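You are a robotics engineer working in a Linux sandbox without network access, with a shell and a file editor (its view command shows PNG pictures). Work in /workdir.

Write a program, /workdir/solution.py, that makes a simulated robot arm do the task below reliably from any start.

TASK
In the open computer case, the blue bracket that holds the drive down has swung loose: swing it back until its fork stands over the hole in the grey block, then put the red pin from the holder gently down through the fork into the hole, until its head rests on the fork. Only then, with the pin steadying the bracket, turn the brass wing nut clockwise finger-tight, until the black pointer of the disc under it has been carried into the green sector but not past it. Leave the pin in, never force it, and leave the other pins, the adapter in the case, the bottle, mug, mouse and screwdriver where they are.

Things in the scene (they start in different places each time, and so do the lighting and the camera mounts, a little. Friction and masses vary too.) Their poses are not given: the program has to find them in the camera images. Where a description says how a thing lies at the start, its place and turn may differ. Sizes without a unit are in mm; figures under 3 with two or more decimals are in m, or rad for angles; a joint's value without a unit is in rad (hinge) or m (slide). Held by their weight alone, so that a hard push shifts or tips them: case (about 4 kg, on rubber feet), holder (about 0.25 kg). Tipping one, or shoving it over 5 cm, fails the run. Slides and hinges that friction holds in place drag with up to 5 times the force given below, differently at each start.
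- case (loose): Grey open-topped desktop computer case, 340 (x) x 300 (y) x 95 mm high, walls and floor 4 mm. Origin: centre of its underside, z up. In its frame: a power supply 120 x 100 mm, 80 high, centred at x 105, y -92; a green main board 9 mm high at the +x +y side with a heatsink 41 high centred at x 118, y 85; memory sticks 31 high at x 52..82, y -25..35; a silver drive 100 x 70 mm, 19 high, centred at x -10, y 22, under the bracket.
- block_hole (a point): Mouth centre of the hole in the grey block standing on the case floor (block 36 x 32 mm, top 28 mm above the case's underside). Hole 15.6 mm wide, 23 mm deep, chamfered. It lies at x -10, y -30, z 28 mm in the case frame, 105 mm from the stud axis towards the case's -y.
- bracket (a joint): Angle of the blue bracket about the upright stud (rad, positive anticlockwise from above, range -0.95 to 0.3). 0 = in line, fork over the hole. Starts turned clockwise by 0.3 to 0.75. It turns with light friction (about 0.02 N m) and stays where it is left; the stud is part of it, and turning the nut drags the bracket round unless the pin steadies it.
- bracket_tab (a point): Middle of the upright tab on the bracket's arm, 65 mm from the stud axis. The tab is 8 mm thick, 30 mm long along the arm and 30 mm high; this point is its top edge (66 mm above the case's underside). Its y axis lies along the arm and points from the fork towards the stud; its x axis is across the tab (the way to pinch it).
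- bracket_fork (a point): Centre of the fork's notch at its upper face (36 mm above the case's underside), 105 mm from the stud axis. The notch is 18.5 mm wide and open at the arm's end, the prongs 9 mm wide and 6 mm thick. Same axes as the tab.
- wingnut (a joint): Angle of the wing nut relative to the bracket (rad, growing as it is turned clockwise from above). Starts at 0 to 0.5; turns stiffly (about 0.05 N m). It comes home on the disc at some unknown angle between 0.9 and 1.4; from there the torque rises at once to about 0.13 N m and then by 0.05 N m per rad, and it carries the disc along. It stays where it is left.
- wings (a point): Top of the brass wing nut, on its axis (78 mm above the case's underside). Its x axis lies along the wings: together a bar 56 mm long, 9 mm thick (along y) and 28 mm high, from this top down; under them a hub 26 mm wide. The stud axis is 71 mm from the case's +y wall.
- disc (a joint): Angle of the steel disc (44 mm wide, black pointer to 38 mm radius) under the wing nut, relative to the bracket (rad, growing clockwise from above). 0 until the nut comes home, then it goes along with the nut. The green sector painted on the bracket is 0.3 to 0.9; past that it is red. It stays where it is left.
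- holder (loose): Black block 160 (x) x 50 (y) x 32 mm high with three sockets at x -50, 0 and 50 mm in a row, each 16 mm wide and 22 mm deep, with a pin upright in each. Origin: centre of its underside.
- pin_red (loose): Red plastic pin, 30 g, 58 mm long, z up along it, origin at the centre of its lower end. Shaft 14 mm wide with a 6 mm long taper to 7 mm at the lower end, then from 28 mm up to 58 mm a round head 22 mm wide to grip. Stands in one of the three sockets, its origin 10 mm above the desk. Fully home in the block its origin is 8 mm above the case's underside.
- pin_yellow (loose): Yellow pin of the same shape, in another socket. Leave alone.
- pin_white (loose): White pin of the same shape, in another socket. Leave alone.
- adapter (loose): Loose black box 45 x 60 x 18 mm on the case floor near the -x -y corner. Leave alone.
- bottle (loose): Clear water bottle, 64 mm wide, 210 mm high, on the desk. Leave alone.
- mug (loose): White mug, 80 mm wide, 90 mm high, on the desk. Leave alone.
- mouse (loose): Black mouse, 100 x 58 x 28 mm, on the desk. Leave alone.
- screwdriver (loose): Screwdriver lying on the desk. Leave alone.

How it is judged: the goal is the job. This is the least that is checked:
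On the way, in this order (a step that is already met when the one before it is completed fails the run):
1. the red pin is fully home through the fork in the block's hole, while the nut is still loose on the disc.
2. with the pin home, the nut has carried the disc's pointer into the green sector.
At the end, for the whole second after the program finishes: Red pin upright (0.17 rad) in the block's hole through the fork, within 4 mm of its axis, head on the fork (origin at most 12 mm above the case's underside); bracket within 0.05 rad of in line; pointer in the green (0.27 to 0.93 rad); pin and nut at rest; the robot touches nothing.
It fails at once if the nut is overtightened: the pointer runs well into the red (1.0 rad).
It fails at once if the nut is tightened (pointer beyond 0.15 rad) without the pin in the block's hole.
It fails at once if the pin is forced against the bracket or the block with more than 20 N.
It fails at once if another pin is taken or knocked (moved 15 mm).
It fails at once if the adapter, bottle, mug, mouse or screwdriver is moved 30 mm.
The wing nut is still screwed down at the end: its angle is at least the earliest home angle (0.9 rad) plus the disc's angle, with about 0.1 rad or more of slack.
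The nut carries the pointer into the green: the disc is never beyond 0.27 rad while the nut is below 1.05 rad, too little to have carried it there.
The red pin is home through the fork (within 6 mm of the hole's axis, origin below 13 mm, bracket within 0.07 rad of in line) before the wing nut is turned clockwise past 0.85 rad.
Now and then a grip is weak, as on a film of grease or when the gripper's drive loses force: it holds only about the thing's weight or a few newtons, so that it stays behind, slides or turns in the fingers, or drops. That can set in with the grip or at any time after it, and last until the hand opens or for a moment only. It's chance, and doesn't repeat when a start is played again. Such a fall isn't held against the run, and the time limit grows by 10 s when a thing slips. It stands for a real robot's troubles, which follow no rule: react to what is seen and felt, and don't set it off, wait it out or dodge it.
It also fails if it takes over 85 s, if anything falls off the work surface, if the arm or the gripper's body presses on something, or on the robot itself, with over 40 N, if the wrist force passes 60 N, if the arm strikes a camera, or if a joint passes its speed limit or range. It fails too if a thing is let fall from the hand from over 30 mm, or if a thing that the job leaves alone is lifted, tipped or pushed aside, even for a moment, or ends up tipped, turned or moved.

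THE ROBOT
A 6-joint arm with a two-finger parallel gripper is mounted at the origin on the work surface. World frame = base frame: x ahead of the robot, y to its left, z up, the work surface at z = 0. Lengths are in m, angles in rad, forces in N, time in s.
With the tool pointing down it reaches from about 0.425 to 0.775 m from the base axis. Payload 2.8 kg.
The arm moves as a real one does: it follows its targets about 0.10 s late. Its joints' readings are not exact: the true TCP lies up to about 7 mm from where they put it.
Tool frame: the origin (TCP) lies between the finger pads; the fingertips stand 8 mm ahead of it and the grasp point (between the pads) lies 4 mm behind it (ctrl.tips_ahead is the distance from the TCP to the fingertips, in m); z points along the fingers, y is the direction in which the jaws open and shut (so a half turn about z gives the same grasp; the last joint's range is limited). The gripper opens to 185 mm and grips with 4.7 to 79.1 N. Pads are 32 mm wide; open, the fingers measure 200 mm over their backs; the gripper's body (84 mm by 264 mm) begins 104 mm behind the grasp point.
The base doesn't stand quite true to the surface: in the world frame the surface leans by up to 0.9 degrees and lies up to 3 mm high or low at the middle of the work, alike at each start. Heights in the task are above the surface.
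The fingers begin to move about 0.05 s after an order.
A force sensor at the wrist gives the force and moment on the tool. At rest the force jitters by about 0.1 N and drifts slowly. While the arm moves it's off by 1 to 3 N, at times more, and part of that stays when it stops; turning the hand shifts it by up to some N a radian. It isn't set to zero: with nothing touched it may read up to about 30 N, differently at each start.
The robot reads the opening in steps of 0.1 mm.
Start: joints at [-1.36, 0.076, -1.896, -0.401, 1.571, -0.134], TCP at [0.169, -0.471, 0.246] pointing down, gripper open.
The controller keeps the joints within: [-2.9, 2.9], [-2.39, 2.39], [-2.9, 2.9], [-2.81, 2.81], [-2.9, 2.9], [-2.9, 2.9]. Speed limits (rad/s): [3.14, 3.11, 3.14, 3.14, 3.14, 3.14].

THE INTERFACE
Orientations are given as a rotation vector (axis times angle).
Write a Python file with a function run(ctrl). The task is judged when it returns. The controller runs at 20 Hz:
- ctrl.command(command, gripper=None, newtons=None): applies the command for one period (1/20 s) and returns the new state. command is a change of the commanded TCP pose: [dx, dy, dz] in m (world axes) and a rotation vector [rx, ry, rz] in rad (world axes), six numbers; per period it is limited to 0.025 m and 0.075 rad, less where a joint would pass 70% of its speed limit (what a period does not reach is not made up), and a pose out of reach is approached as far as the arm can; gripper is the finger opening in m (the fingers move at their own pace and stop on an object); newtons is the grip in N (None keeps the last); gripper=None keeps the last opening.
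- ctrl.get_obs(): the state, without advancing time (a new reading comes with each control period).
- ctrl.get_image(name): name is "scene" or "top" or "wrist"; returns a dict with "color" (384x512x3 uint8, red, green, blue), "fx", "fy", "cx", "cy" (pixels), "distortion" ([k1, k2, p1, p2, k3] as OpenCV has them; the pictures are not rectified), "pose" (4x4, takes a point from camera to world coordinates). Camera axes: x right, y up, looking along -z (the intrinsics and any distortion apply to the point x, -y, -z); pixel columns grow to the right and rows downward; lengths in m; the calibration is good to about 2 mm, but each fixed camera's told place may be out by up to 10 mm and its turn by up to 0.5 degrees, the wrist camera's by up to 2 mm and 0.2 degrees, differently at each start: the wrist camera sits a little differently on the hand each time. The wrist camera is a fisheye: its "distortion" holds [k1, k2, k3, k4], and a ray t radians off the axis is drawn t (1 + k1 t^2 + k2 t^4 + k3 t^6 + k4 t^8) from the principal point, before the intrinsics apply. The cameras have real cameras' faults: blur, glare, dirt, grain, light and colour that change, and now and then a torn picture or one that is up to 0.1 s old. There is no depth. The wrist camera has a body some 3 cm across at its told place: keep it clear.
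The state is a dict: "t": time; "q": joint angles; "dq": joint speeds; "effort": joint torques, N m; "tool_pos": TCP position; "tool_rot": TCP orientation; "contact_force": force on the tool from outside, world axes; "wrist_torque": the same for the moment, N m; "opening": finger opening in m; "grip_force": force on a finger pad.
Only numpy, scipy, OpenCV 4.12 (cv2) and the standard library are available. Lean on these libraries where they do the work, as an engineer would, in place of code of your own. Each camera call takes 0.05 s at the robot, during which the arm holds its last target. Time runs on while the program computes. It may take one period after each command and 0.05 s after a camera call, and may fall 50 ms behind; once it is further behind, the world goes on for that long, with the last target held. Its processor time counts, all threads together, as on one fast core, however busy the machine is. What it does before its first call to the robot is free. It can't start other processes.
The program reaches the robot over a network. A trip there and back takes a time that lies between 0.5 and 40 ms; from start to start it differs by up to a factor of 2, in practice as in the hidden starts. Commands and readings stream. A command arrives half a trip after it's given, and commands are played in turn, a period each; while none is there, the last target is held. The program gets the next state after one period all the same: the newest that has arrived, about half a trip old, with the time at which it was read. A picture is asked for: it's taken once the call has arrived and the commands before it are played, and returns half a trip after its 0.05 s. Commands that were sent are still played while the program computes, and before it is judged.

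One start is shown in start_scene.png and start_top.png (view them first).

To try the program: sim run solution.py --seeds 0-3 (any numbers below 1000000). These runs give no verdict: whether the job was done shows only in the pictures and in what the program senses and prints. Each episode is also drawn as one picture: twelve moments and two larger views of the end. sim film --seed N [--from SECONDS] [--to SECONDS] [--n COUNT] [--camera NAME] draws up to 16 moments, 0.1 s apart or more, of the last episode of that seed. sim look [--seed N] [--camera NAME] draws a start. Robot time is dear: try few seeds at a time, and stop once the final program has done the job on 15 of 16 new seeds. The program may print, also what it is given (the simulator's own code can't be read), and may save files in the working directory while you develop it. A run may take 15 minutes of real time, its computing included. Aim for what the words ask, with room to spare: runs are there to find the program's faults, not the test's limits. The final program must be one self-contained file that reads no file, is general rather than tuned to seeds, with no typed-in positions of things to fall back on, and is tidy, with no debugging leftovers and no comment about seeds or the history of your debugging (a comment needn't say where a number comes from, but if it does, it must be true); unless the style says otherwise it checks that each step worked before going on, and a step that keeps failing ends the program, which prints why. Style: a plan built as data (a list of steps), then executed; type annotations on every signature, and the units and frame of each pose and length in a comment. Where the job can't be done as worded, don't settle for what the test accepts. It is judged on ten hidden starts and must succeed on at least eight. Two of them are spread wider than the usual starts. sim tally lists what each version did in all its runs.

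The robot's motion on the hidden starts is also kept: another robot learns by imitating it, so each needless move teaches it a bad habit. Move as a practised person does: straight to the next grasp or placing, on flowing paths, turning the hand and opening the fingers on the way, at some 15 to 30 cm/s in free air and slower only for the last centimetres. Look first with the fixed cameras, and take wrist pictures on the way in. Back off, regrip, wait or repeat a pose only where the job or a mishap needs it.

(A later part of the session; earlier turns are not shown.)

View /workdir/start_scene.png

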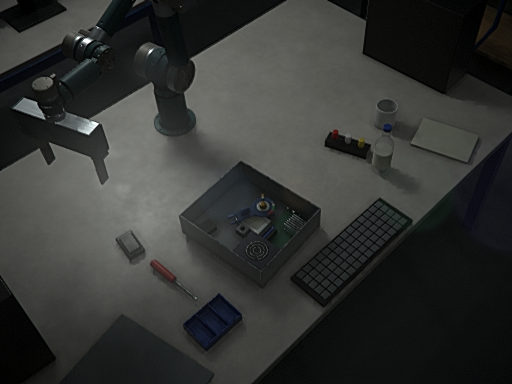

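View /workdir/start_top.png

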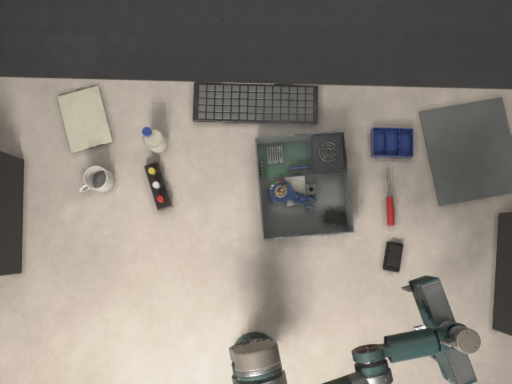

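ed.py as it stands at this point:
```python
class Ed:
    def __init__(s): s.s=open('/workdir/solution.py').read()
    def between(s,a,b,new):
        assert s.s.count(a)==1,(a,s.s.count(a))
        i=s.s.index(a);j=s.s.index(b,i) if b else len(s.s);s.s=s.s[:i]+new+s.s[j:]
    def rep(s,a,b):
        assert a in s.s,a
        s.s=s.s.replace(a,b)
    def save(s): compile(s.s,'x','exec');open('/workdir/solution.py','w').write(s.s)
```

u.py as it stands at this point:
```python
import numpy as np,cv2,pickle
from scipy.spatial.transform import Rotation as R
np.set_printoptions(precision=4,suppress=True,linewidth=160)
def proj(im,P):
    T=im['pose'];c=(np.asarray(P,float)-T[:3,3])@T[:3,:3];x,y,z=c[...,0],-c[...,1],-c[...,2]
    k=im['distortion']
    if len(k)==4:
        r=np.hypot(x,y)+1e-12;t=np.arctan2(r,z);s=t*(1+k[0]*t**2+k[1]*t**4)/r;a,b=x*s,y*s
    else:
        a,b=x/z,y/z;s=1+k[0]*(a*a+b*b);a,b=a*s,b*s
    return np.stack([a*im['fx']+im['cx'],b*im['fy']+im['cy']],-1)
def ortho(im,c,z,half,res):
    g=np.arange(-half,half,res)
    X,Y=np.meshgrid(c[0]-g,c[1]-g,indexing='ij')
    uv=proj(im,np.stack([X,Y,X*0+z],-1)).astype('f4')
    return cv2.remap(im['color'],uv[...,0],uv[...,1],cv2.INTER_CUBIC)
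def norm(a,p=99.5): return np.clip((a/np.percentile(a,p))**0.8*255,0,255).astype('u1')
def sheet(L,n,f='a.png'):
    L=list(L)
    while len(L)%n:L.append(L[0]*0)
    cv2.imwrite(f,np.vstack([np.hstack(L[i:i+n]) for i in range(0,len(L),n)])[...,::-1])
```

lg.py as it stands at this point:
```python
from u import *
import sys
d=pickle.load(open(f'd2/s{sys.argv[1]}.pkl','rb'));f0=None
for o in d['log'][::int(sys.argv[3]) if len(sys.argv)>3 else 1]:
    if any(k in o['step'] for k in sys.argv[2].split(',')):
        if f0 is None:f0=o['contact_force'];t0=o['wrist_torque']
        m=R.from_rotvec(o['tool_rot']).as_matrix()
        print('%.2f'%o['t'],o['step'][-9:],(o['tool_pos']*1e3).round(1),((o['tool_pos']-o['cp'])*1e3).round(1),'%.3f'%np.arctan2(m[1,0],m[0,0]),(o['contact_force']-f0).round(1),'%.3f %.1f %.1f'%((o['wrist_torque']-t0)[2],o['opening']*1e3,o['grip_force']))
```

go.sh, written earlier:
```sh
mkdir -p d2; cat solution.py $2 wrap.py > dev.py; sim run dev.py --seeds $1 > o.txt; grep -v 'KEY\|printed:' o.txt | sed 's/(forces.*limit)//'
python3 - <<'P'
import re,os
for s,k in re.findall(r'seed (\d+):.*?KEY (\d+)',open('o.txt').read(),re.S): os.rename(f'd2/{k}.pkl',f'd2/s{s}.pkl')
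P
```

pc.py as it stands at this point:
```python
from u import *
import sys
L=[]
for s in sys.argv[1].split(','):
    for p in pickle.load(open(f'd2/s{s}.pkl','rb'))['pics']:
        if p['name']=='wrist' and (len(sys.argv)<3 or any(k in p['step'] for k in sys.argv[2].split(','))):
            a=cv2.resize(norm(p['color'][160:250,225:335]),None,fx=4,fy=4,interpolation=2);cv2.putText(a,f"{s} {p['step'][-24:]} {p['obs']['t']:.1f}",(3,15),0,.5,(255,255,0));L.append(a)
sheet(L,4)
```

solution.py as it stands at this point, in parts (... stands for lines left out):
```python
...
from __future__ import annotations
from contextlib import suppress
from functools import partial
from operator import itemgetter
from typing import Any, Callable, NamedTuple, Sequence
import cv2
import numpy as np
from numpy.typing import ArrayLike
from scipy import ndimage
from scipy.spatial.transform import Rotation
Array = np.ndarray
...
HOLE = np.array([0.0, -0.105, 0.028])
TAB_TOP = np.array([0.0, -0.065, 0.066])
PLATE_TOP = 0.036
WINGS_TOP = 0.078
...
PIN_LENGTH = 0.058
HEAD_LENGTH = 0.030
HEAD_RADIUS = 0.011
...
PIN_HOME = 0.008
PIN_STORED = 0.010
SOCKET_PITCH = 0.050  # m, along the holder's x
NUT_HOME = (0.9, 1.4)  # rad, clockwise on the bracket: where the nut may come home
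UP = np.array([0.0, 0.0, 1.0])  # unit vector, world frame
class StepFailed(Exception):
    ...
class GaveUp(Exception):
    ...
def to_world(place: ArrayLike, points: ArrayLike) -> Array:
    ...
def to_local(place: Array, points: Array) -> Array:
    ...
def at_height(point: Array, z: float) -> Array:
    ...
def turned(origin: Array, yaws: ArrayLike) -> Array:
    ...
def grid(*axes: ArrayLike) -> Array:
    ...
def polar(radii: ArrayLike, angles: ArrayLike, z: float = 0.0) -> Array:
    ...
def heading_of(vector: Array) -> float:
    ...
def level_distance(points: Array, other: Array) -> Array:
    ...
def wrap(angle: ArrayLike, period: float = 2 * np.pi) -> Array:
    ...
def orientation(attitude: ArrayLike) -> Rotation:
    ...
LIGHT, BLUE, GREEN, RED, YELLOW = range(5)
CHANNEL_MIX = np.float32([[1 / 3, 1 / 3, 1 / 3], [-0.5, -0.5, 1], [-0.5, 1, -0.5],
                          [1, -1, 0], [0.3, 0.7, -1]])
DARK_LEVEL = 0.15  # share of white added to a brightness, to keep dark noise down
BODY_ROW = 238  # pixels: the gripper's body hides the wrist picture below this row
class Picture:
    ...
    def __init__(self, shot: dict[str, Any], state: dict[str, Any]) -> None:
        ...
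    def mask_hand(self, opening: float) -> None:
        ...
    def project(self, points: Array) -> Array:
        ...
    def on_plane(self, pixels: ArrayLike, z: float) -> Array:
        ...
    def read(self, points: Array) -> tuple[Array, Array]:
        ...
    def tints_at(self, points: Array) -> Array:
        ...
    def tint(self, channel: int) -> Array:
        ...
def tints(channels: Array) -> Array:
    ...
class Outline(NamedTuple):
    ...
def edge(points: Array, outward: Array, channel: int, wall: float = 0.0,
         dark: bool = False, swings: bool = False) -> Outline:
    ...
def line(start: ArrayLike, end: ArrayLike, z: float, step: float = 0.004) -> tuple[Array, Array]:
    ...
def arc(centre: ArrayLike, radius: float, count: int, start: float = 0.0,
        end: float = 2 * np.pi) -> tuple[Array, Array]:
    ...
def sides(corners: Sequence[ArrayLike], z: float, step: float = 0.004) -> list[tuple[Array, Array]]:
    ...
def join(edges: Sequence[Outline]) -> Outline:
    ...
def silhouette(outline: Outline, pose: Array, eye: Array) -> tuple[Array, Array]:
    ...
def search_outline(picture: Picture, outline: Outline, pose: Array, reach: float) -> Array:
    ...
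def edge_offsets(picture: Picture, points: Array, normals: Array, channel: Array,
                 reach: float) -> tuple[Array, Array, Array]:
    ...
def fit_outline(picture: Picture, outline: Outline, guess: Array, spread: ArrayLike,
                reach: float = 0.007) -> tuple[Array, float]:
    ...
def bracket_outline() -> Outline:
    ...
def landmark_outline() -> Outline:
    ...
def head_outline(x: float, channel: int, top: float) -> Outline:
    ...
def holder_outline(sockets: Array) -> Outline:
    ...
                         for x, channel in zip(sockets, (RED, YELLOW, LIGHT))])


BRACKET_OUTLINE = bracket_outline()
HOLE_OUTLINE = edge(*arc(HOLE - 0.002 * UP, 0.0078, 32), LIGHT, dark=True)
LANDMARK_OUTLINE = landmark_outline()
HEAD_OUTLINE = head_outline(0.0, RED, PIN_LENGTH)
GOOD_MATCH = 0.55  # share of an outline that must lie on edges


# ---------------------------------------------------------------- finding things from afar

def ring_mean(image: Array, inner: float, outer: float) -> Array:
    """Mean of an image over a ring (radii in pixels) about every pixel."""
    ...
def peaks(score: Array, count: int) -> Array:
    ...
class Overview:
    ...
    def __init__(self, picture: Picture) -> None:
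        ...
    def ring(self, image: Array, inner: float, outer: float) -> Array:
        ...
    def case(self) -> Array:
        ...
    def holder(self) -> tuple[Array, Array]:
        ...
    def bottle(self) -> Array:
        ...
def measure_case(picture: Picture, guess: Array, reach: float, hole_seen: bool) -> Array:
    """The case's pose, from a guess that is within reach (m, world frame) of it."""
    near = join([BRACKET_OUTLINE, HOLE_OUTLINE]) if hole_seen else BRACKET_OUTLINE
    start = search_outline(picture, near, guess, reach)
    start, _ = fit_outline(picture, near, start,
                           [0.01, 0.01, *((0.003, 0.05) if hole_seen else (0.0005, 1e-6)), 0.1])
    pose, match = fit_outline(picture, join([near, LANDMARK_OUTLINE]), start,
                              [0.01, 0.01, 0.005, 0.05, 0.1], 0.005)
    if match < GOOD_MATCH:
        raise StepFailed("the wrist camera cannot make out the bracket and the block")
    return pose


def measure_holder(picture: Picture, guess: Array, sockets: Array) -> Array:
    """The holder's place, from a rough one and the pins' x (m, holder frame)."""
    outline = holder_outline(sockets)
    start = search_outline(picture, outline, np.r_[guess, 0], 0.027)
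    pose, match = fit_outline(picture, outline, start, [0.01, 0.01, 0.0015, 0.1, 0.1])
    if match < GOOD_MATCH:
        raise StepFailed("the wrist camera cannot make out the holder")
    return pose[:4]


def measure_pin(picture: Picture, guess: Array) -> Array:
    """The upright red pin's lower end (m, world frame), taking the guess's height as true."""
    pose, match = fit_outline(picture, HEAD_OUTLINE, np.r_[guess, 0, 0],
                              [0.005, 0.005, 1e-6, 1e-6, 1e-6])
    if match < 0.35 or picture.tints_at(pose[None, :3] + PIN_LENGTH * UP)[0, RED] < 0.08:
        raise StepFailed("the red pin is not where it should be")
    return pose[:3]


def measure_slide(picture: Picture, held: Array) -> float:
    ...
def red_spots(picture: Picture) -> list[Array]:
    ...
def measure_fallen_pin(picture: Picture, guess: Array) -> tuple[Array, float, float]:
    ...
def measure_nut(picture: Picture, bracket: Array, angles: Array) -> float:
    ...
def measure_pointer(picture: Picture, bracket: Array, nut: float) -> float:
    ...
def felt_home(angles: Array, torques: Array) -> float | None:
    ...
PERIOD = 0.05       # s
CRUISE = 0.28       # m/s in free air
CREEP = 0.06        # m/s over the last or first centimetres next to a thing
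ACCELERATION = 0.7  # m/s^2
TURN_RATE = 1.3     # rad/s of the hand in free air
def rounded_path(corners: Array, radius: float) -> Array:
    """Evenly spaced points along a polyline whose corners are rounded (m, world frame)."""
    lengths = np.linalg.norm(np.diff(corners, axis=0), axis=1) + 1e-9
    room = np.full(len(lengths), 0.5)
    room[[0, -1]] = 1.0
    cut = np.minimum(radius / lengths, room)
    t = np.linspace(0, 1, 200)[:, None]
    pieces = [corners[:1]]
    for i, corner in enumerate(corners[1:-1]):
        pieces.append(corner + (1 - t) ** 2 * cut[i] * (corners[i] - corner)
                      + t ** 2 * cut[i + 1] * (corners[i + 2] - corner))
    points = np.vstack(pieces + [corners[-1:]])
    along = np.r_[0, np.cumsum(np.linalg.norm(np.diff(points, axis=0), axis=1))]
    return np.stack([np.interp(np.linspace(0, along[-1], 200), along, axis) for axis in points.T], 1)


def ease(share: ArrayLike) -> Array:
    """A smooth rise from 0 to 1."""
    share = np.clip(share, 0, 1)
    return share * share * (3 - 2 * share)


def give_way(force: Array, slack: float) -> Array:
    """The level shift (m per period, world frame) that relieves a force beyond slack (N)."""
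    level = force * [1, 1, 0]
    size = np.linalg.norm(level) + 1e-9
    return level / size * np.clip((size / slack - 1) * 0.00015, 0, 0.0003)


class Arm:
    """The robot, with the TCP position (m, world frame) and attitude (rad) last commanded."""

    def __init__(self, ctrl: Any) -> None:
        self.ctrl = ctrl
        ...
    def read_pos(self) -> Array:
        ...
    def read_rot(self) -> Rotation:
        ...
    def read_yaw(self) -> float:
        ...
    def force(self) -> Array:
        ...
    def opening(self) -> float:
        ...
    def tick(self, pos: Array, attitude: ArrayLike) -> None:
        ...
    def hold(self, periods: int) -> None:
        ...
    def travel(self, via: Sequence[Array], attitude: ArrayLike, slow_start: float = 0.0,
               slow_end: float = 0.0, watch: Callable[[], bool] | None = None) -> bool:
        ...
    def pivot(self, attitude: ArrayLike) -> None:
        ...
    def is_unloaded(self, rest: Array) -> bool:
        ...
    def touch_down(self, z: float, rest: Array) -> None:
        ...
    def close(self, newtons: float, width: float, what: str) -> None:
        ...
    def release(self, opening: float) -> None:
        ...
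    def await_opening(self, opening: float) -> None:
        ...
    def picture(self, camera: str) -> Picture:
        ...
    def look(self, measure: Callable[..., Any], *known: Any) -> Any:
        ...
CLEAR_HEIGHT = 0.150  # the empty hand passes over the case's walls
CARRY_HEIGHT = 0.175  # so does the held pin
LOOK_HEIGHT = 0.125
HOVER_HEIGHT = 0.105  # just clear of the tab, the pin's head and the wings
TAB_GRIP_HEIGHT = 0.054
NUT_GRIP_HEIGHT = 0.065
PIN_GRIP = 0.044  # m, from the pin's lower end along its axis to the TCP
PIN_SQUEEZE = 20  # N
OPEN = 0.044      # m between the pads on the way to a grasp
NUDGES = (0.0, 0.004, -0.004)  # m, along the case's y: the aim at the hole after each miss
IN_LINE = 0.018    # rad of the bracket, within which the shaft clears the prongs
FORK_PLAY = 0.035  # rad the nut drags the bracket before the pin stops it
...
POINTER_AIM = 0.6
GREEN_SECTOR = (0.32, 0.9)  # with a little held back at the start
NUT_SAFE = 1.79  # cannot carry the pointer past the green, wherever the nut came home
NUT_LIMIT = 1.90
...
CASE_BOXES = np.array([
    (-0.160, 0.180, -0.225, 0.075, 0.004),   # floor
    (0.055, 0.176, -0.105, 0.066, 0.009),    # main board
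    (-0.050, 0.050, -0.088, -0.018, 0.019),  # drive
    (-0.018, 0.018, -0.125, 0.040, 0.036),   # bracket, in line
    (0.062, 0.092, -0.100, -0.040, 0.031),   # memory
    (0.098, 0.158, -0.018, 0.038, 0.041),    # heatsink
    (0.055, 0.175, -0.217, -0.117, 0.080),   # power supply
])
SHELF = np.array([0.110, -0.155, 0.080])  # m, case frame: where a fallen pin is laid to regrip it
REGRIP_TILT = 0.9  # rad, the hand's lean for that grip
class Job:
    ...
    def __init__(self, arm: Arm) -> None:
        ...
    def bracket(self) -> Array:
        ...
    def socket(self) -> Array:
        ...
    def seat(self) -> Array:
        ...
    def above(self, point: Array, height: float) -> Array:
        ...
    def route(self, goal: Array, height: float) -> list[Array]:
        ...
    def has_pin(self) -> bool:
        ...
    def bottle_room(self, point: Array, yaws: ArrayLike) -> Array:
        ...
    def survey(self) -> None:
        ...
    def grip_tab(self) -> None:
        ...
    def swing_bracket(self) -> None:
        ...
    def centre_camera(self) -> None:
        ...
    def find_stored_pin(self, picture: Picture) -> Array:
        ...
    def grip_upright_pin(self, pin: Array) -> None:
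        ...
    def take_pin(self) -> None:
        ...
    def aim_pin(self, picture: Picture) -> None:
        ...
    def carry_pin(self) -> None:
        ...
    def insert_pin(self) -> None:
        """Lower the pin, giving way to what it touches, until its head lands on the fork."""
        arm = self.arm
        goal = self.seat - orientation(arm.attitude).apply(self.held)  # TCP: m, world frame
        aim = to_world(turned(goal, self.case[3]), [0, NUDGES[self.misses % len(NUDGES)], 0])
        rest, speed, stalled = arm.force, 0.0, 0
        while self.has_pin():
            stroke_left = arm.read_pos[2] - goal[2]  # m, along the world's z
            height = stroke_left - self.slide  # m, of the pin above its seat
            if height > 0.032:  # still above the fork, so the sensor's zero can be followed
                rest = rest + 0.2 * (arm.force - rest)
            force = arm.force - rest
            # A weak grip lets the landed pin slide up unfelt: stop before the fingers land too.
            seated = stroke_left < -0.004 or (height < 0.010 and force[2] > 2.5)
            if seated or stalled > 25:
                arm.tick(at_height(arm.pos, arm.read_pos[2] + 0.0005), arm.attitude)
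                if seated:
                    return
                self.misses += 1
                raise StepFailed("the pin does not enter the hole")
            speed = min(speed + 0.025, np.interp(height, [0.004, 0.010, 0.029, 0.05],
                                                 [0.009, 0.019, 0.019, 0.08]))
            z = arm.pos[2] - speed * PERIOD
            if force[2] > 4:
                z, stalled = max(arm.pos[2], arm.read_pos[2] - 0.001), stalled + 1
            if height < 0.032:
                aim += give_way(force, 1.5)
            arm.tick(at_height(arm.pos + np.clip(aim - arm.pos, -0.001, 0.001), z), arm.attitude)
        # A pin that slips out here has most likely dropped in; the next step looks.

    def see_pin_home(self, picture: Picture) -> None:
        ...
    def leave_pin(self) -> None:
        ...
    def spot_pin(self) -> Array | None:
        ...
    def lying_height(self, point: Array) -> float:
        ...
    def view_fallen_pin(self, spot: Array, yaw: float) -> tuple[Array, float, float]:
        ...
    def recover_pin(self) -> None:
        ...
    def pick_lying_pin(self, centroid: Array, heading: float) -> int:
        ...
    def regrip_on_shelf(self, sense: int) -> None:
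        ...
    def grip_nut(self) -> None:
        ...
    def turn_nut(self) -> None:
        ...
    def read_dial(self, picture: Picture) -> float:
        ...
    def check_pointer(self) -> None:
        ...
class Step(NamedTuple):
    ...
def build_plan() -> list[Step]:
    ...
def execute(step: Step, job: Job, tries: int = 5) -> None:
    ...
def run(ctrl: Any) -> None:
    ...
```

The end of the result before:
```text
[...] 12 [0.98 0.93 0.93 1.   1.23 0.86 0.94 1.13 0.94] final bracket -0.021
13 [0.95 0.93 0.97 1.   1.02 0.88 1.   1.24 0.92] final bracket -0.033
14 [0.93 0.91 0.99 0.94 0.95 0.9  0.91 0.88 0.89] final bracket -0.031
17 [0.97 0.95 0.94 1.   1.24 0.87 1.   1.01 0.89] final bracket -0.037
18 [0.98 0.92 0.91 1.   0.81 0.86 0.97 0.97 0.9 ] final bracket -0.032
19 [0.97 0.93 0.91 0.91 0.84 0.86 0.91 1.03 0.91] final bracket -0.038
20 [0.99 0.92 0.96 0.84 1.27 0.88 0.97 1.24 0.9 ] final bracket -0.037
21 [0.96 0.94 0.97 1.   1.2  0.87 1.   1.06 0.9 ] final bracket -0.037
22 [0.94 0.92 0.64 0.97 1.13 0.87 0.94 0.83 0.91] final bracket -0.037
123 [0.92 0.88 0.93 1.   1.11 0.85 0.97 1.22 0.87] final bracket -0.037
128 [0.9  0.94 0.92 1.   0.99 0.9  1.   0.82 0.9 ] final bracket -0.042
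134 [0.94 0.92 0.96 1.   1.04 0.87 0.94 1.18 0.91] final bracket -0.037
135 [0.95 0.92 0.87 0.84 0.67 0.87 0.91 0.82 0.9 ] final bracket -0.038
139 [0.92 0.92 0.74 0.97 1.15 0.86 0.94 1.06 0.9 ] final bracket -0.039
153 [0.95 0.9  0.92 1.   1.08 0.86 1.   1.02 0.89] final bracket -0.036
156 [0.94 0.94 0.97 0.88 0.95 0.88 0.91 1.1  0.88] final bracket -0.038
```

```bash
cd /workdir; python3 - <<'E'
from ed import Ed
e=Ed()
e.rep("    return np.stack([np.interp(np.linspace(0, along[-1], 200), along, axis) for axis in points.T], 1)","    even = np.linspace(0, along[-1], 200)\n    return np.stack([np.interp(even, along, axis) for axis in points.T], 1)")
e.rep("GOOD_MATCH = 0.55  # share of an outline that must lie on edges","# Shares of an outline that must lie on edges; less for things whose shadows blur their edges.\nGOOD_MATCH = 0.65\nFAIR_MATCH = 0.4")
e.rep('''GOOD_MATCH:
        raise StepFailed("the wrist camera cannot make out the holder")''','''FAIR_MATCH:
        raise StepFailed("the wrist camera cannot make out the holder")''')
e.rep("if match < 0.35 or","if match < FAIR_MATCH or")
e.save()
from u import *
for s in (128,135):
    lg=pickle.load(open(f'd2/s{s}.pkl','rb'))['log'];cur=None
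    for o in lg+[dict(lg[-1],step='')]:
        if o['step']!=cur:
            if cur:print(s,cur,round(t,1),m.round(1))
            cur=o['step'];f0=o['contact_force'];m=f0*0;t=o['t']
        if np.linalg.norm(o['contact_force']-f0)>np.linalg.norm(m):m=o['contact_force']-f0;t=o['t']
E
cp pics/$(ls -t pics | grep _128 | head -1) b.png; python3 lg.py 128 turn 3 | tail -12
```

View /workdir/b.png

```text
128 grip_tab 4.2 [ 4.9 -0.3 -2.2]
128 swing_bracket 4.5 [ 1.8  2.7 -3.1]
128 take_pin 7.3 [-4.2 -2.8  2.1]
128 take_pin/grip_upright_pin 8.2 [-0.  -0.1  1.3]
128 carry_pin 11.5 [ 4.1 -1.7  0.6]
128 insert_pin 14.2 [-0.8  0.7  5.4]
128 leave_pin 14.9 [ 1.5 -0.4 -6.7]
128 grip_nut 17.2 [ 1.1 -1.7  1. ]
128 turn_nut 17.8 [-1.9 -1.5  4.3]
128 check_pointer 18.8 [1.1 0.2 1.4]
128 grip_nut 20.1 [-0.9  0.8  1.2]
128 turn_nut 21.6 [-11.8  -3.5  23.8]
128 check_pointer 22.4 [  9.1   0.7 -21. ]
135 grip_tab 2.2 [3.4 3.2 0.8]
135 swing_bracket 4.2 [ 5.5 -2.5 -8. ]
135 take_pin 5.6 [ 6.4 -1.2  1.2]
135 take_pin/grip_upright_pin 7.9 [-0.2  0.7  1.8]
135 carry_pin 9.7 [1.8 2.1 3.4]
135 insert_pin 13.8 [-1.1  0.8  7. ]
135 leave_pin 15.2 [-0.4 -3.9 -7.7]
135 grip_nut 16.7 [-3.   2.9  2.7]
135 turn_nut 18.1 [ 12.8   7.4 -11.3]
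135 check_pointer 18.7 [ 0.3 -8.8  1.2]
20.24 turn_nut [526.   68.2  63.7] [ 0.4 -0.2  1. ] -0.572 [ 0.3  2.5 -0.3] -0.187 9.6 0.0
20.39 turn_nut [525.8  68.2  63.6] [ 0.2 -0.2  0.9] -0.608 [ 1.6  3.7 -0.8] 0.001 9.0 24.9
20.54 turn_nut [525.7  68.1  63.5] [ 0.2 -0.3  0.8] -0.706 [-1.4  1.7  0.5] -0.029 9.0 24.9
20.69 turn_nut [525.7  68.   63.5] [ 0.1 -0.4  0.8] -0.824 [-2.5  1.6  3.3] -0.021 9.0 24.9
20.84 turn_nut [525.6  67.9  63.5] [ 0.1 -0.5  0.8] -0.944 [-5.3  0.9  6. ] -0.030 9.0 25.0
20.99 turn_nut [525.5  67.8  63.4] [-0.  -0.6  0.7] -1.064 [-6.5  0.6  9.7] -0.020 9.0 25.0
21.14 turn_nut [525.4  67.8  63.4] [ 0.1 -0.5  0.7] -1.184 [-9. -0. 13.] 0.082 9.0 25.0
21.29 turn_nut [525.3  67.8  63.3] [ 0.2 -0.5  0.6] -1.304 [-9.4 -1.4 17.1] 0.117 9.0 25.0
21.44 turn_nut [525.2  67.7  63.3] [ 0.4 -0.4  0.6] -1.424 [-11.2   0.2  20. ] 0.132 9.0 25.0
21.59 turn_nut [525.   67.7  63.2] [ 0.6 -0.4  0.5] -1.544 [-12.2   0.3  23.2] 0.167 9.0 25.1
21.74 turn_nut [524.8  67.6  63.2] [ 0.8 -0.3  0.5] -1.650 [-9.6  0.9 21.4] 0.200 9.0 25.0
21.89 turn_nut [524.6  67.6  63.3] [ 0.7 -0.2  0.5] -1.710 [-6.6  1.4 18.8] 0.209 9.0 25.0
```

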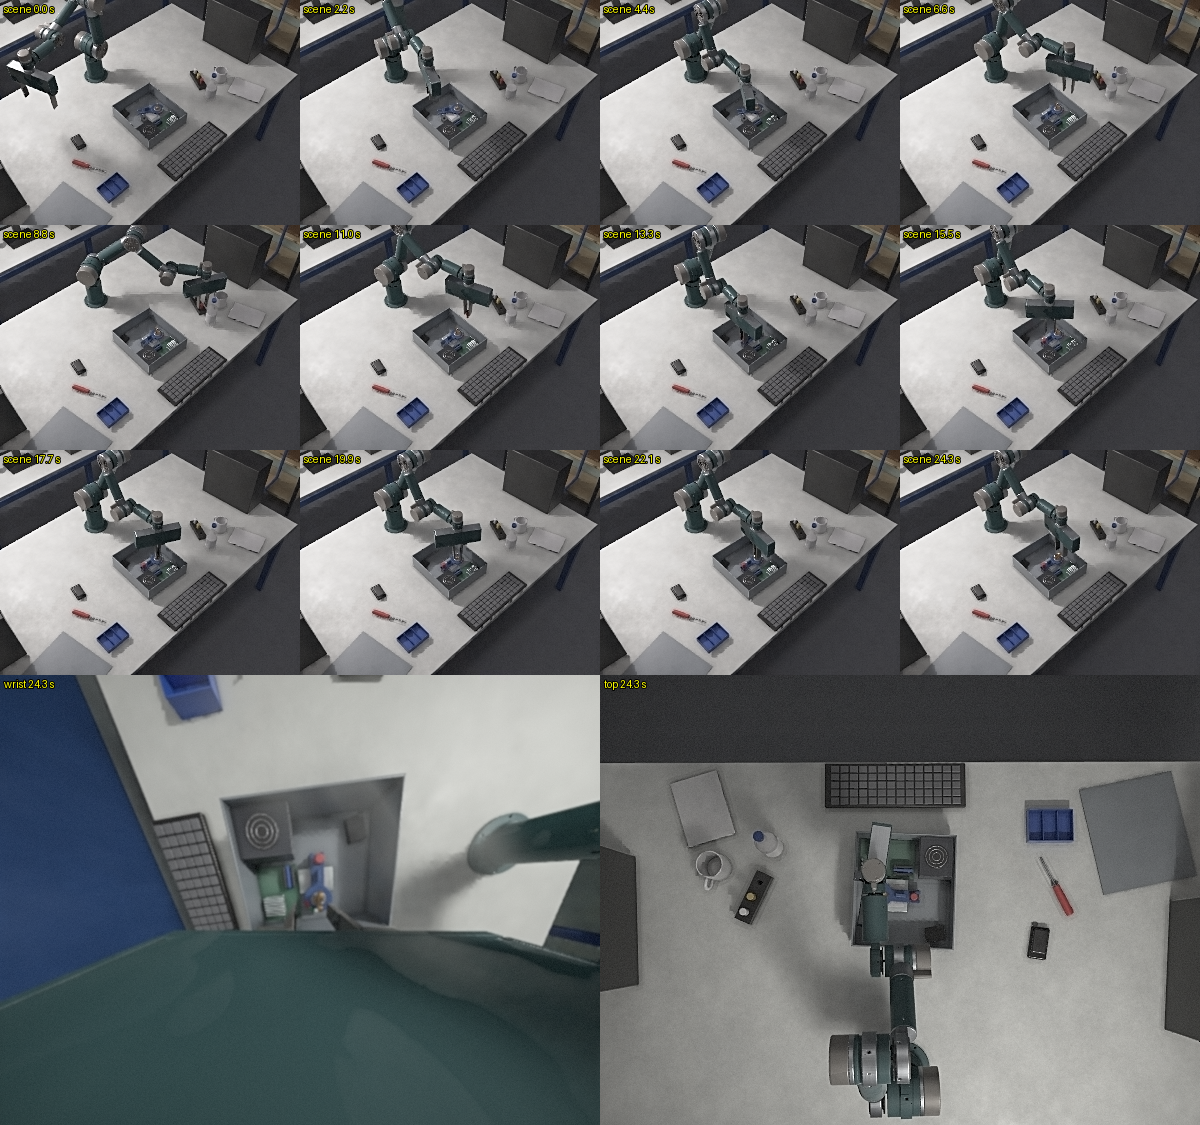

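```bash
cd /workdir; python3 - <<'E'
from ed import Ed
e=Ed()
e.between("def give_way","class Arm",'''def give_way(force: Array, slack: float) -> Array:
    """The shift (m per period) that relieves a force beyond slack (N), both in the world frame."""
    size = np.linalg.norm(force) + 1e-9
    return force / size * np.clip((size / slack - 1) * 0.00015, 0, 0.0003)


''')
e.rep("give_way(force, 1.5)","give_way(force * [1, 1, 0], 1.5)")
e.save()
E
bash go.sh 17; grep -q Done o.txt && sim run solution.py --seeds 500-507 | sed 's/(forces.*limit)//' | grep -v 'printed\|drawn'
```

```text
seed 17: ran (22.23 s, 0.05 s of it while the program computed)
  peaks : {'wrist_N': 20.4, 'joint_speed': 0.4}
    swing -0.016 shift -0.2 z 1.1 | slide -4 [ 0. -0. 44.] | seat [ 0.5 -0.7 -1.1] | pin 0.7 nut0 -0.01 | tilt 5.6 br -0.038 nut 1.89 hand 1.90 home 1.34 ptr 0.50
    Done: the pin is home and the pointer is in the green.
    pics 8
1 run
seed 500: ran (22.13 s, 0.05 s of it while the program computed)
  peaks : {'wrist_N': 14.2, 'joint_speed': 0.44}
    Done: the pin is home and the pointer is in the green.
seed 501: ran (21.65 s, 0.06 s of it while the program computed)
  peaks : {'wrist_N': 9.82, 'joint_speed': 0.45}
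    Done: the pin is home and the pointer is in the green.
seed 502: ran (22.01 s, 0.05 s of it while the program computed)
  peaks : {'wrist_N': 14.11, 'joint_speed': 0.43}
    Done: the pin is home and the pointer is in the green.
seed 503: ran (21.22 s, 0.05 s of it while the program computed)
  peaks : {'wrist_N': 12.47, 'joint_speed': 0.36}
    Done: the pin is home and the pointer is in the green.
seed 504: ran (21.22 s, 0.05 s of it while the program computed)
  peaks : {'wrist_N': 16.97, 'joint_speed': 0.39}
    Done: the pin is home and the pointer is in the green.
seed 505: ran (21.16 s, 0.05 s of it while the program computed)
  peaks : {'wrist_N': 11.63, 'joint_speed': 0.36}
    Done: the pin is home and the pointer is in the green.
seed 506: ran (21.16 s, 0.05 s of it while the program computed)
  peaks : {'wrist_N': 12.63, 'joint_speed': 0.44}
    Done: the pin is home and the pointer is in the green.
seed 507: ran (20.78 s)
  peaks : {'wrist_N': 14.24, 'joint_speed': 0.38}
    Done: the pin is home and the pointer is in the green.
8 run
```

```bash
cd /workdir; sim run solution.py --seeds 508-515 | sed 's/(forces.*limit)//' | grep -v 'printed\|drawn'; python3 - <<'E'
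from u import *
import glob
L=[];M=[]
for s in range(500,516):
    a=cv2.imread(glob.glob(f'pics/film_*_{s}.png')[0])[...,::-1]
    b=cv2.resize(a[835:935,270:370],None,fx=4.5,fy=4.5,interpolation=2);cv2.putText(b,str(s),(4,18),0,.6,(255,255,0));L.append(b);M.append(a[750:1030,660:1110])
sheet(L,4);sheet(M,4,'b.png')
E
sim tally | tail -30
```

View /workdir/a.png

View /workdir/b.png

```text
seed 508: ran (22.38 s, 0.06 s of it while the program computed)
  peaks : {'wrist_N': 14.34, 'joint_speed': 0.44}
    Done: the pin is home and the pointer is in the green.
seed 509: ran (21.58 s)
  peaks : {'wrist_N': 14.97, 'joint_speed': 0.45}
    Done: the pin is home and the pointer is in the green.
seed 510: ran (21.95 s, 0.06 s of it while the program computed)
  peaks : {'wrist_N': 10.5, 'joint_speed': 0.41}
    Done: the pin is home and the pointer is in the green.
seed 511: ran (21.55 s, 0.05 s of it while the program computed)
  peaks : {'wrist_N': 13.68, 'joint_speed': 0.37}
    Done: the pin is home and the pointer is in the green.
seed 512: ran (21.07 s)
  peaks : {'wrist_N': 14.21, 'joint_speed': 0.46}
    Done: the pin is home and the pointer is in the green.
seed 513: ran (22.12 s, 0.05 s of it while the program computed)
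  peaks : {'wrist_N': 11.72, 'joint_speed': 0.42}
    Done: the pin is home and the pointer is in the green.
seed 514: ran (21.02 s, 0.05 s of it while the program computed)
  peaks : {'wrist_N': 9.3, 'joint_speed': 0.43}
    Done: the pin is home and the pointer is in the green.
seed 515: ran (21.42 s, 0.06 s of it while the program computed)
  peaks : {'wrist_N': 13.11, 'joint_speed': 0.37}
    Done: the pin is home and the pointer is in the green.
8 run
versions 1-9: 44 runs
version 10, dev.py: 1 runs, on seeds 17; peak wrist force 31 N, highest fall 0 mm, largest shift of a thing to be left alone 0 mm
version 11, dev.py: 1 runs, on seeds 3; peak wrist force 11 N, highest fall 94 mm, largest shift of a thing to be left alone 2 mm
version 12, dev.py: 1 runs, on seeds 18; peak wrist force 12 N, highest fall 56 mm, largest shift of a thing to be left alone 2 mm
version 13, dev.py: 1 runs, on seeds 19; peak wrist force 13 N, highest fall 117 mm, largest shift of a thing to be left alone 2 mm
version 14, dev.py: 2 runs, on seeds 20-21; peak wrist force 14 N, highest fall 77 mm, largest shift of a thing to be left alone 2 mm
version 15, dev.py: 1 runs, on seeds 17; peak wrist force 26 N, highest fall 7 mm, largest shift of a thing to be left alone 5 mm
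version 16, dev.py: 1 runs, on seeds 22; peak wrist force 13 N, highest fall 6 mm, largest shift of a thing to be left alone 2 mm
version 17, dev.py: 1 runs, on seeds 22; peak wrist force 13 N, highest fall 0 mm, largest shift of a thing to be left alone 2 mm
version 18, dev.py: 6 runs, on seeds 123,134-135,139,153,156; peak wrist force 14 N, highest fall 0 mm, largest shift of a thing to be left alone 2 mm
version 19, dev.py: 1 runs, on seeds 128; peak wrist force 29 N, highest fall 0 mm, largest shift of a thing to be left alone 2 mm
version 20, dev.py: 1 runs, on seeds 17; peak wrist force 20 N, highest fall 0 mm, largest shift of a thing to be left alone 2 mm
version 21, solution.py as it stands: 16 runs, on seeds 500-515; peak wrist force 17 N, highest fall 0 mm, largest shift of a thing to be left alone 2 mm
```

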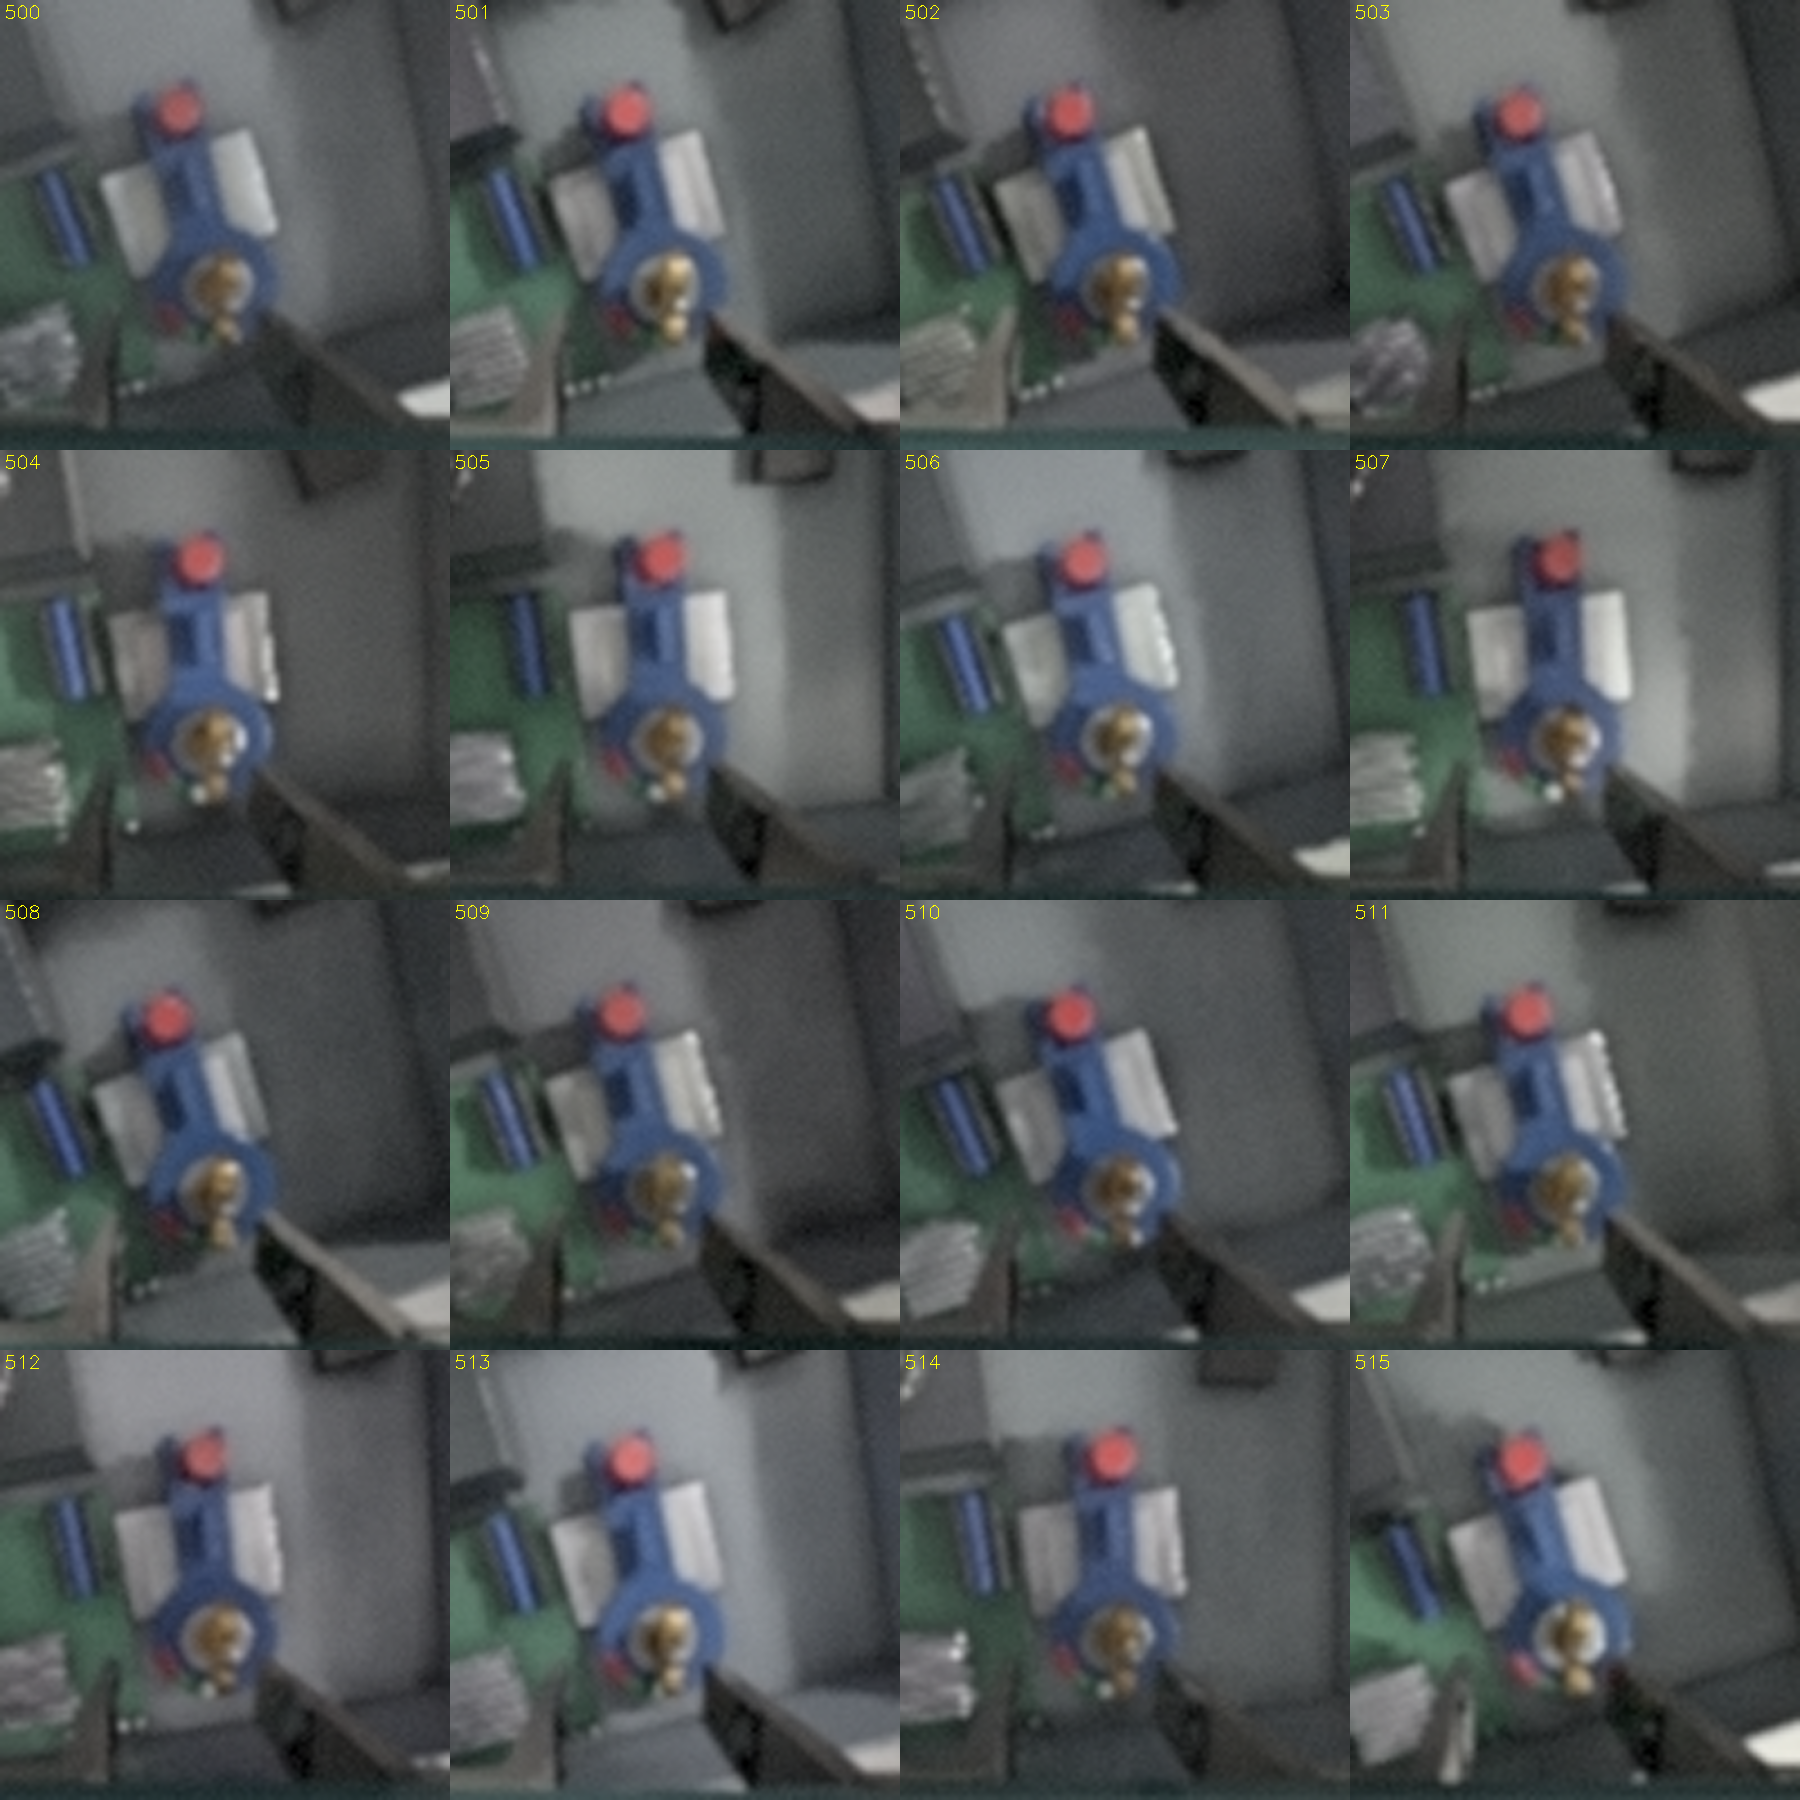

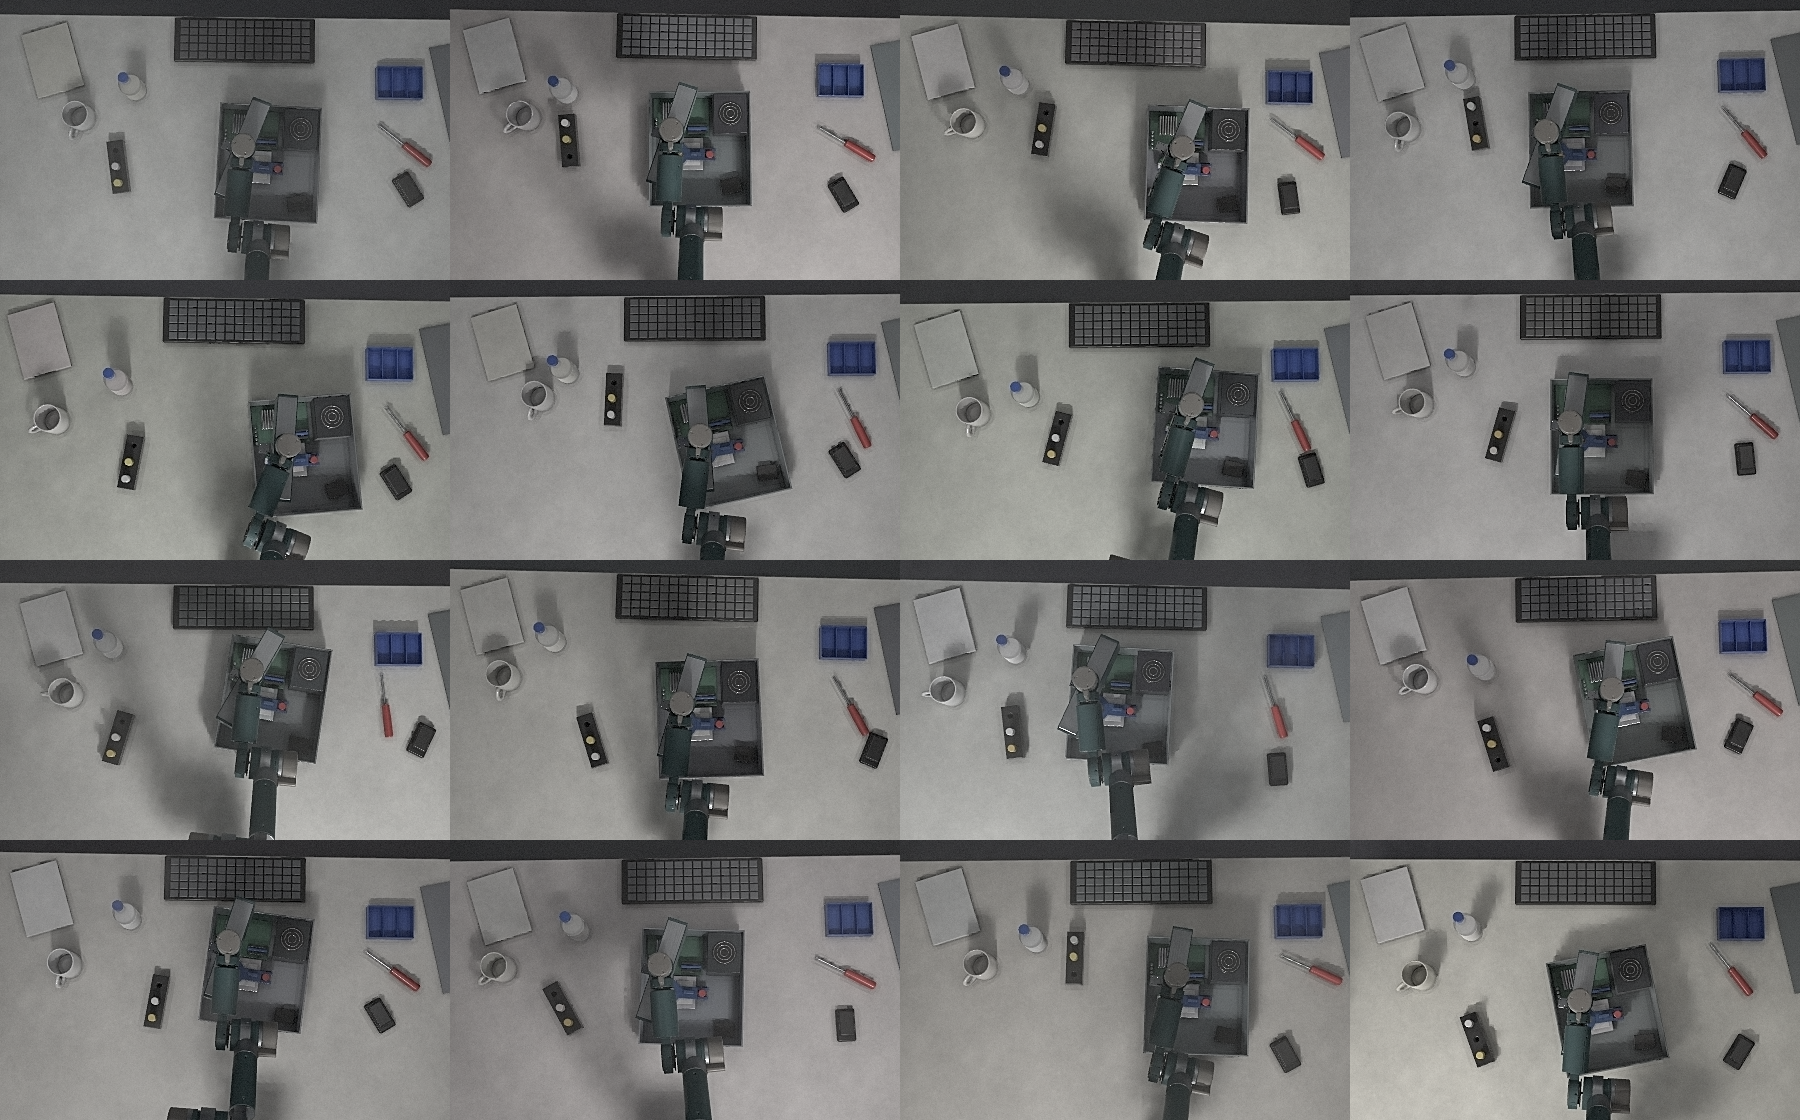

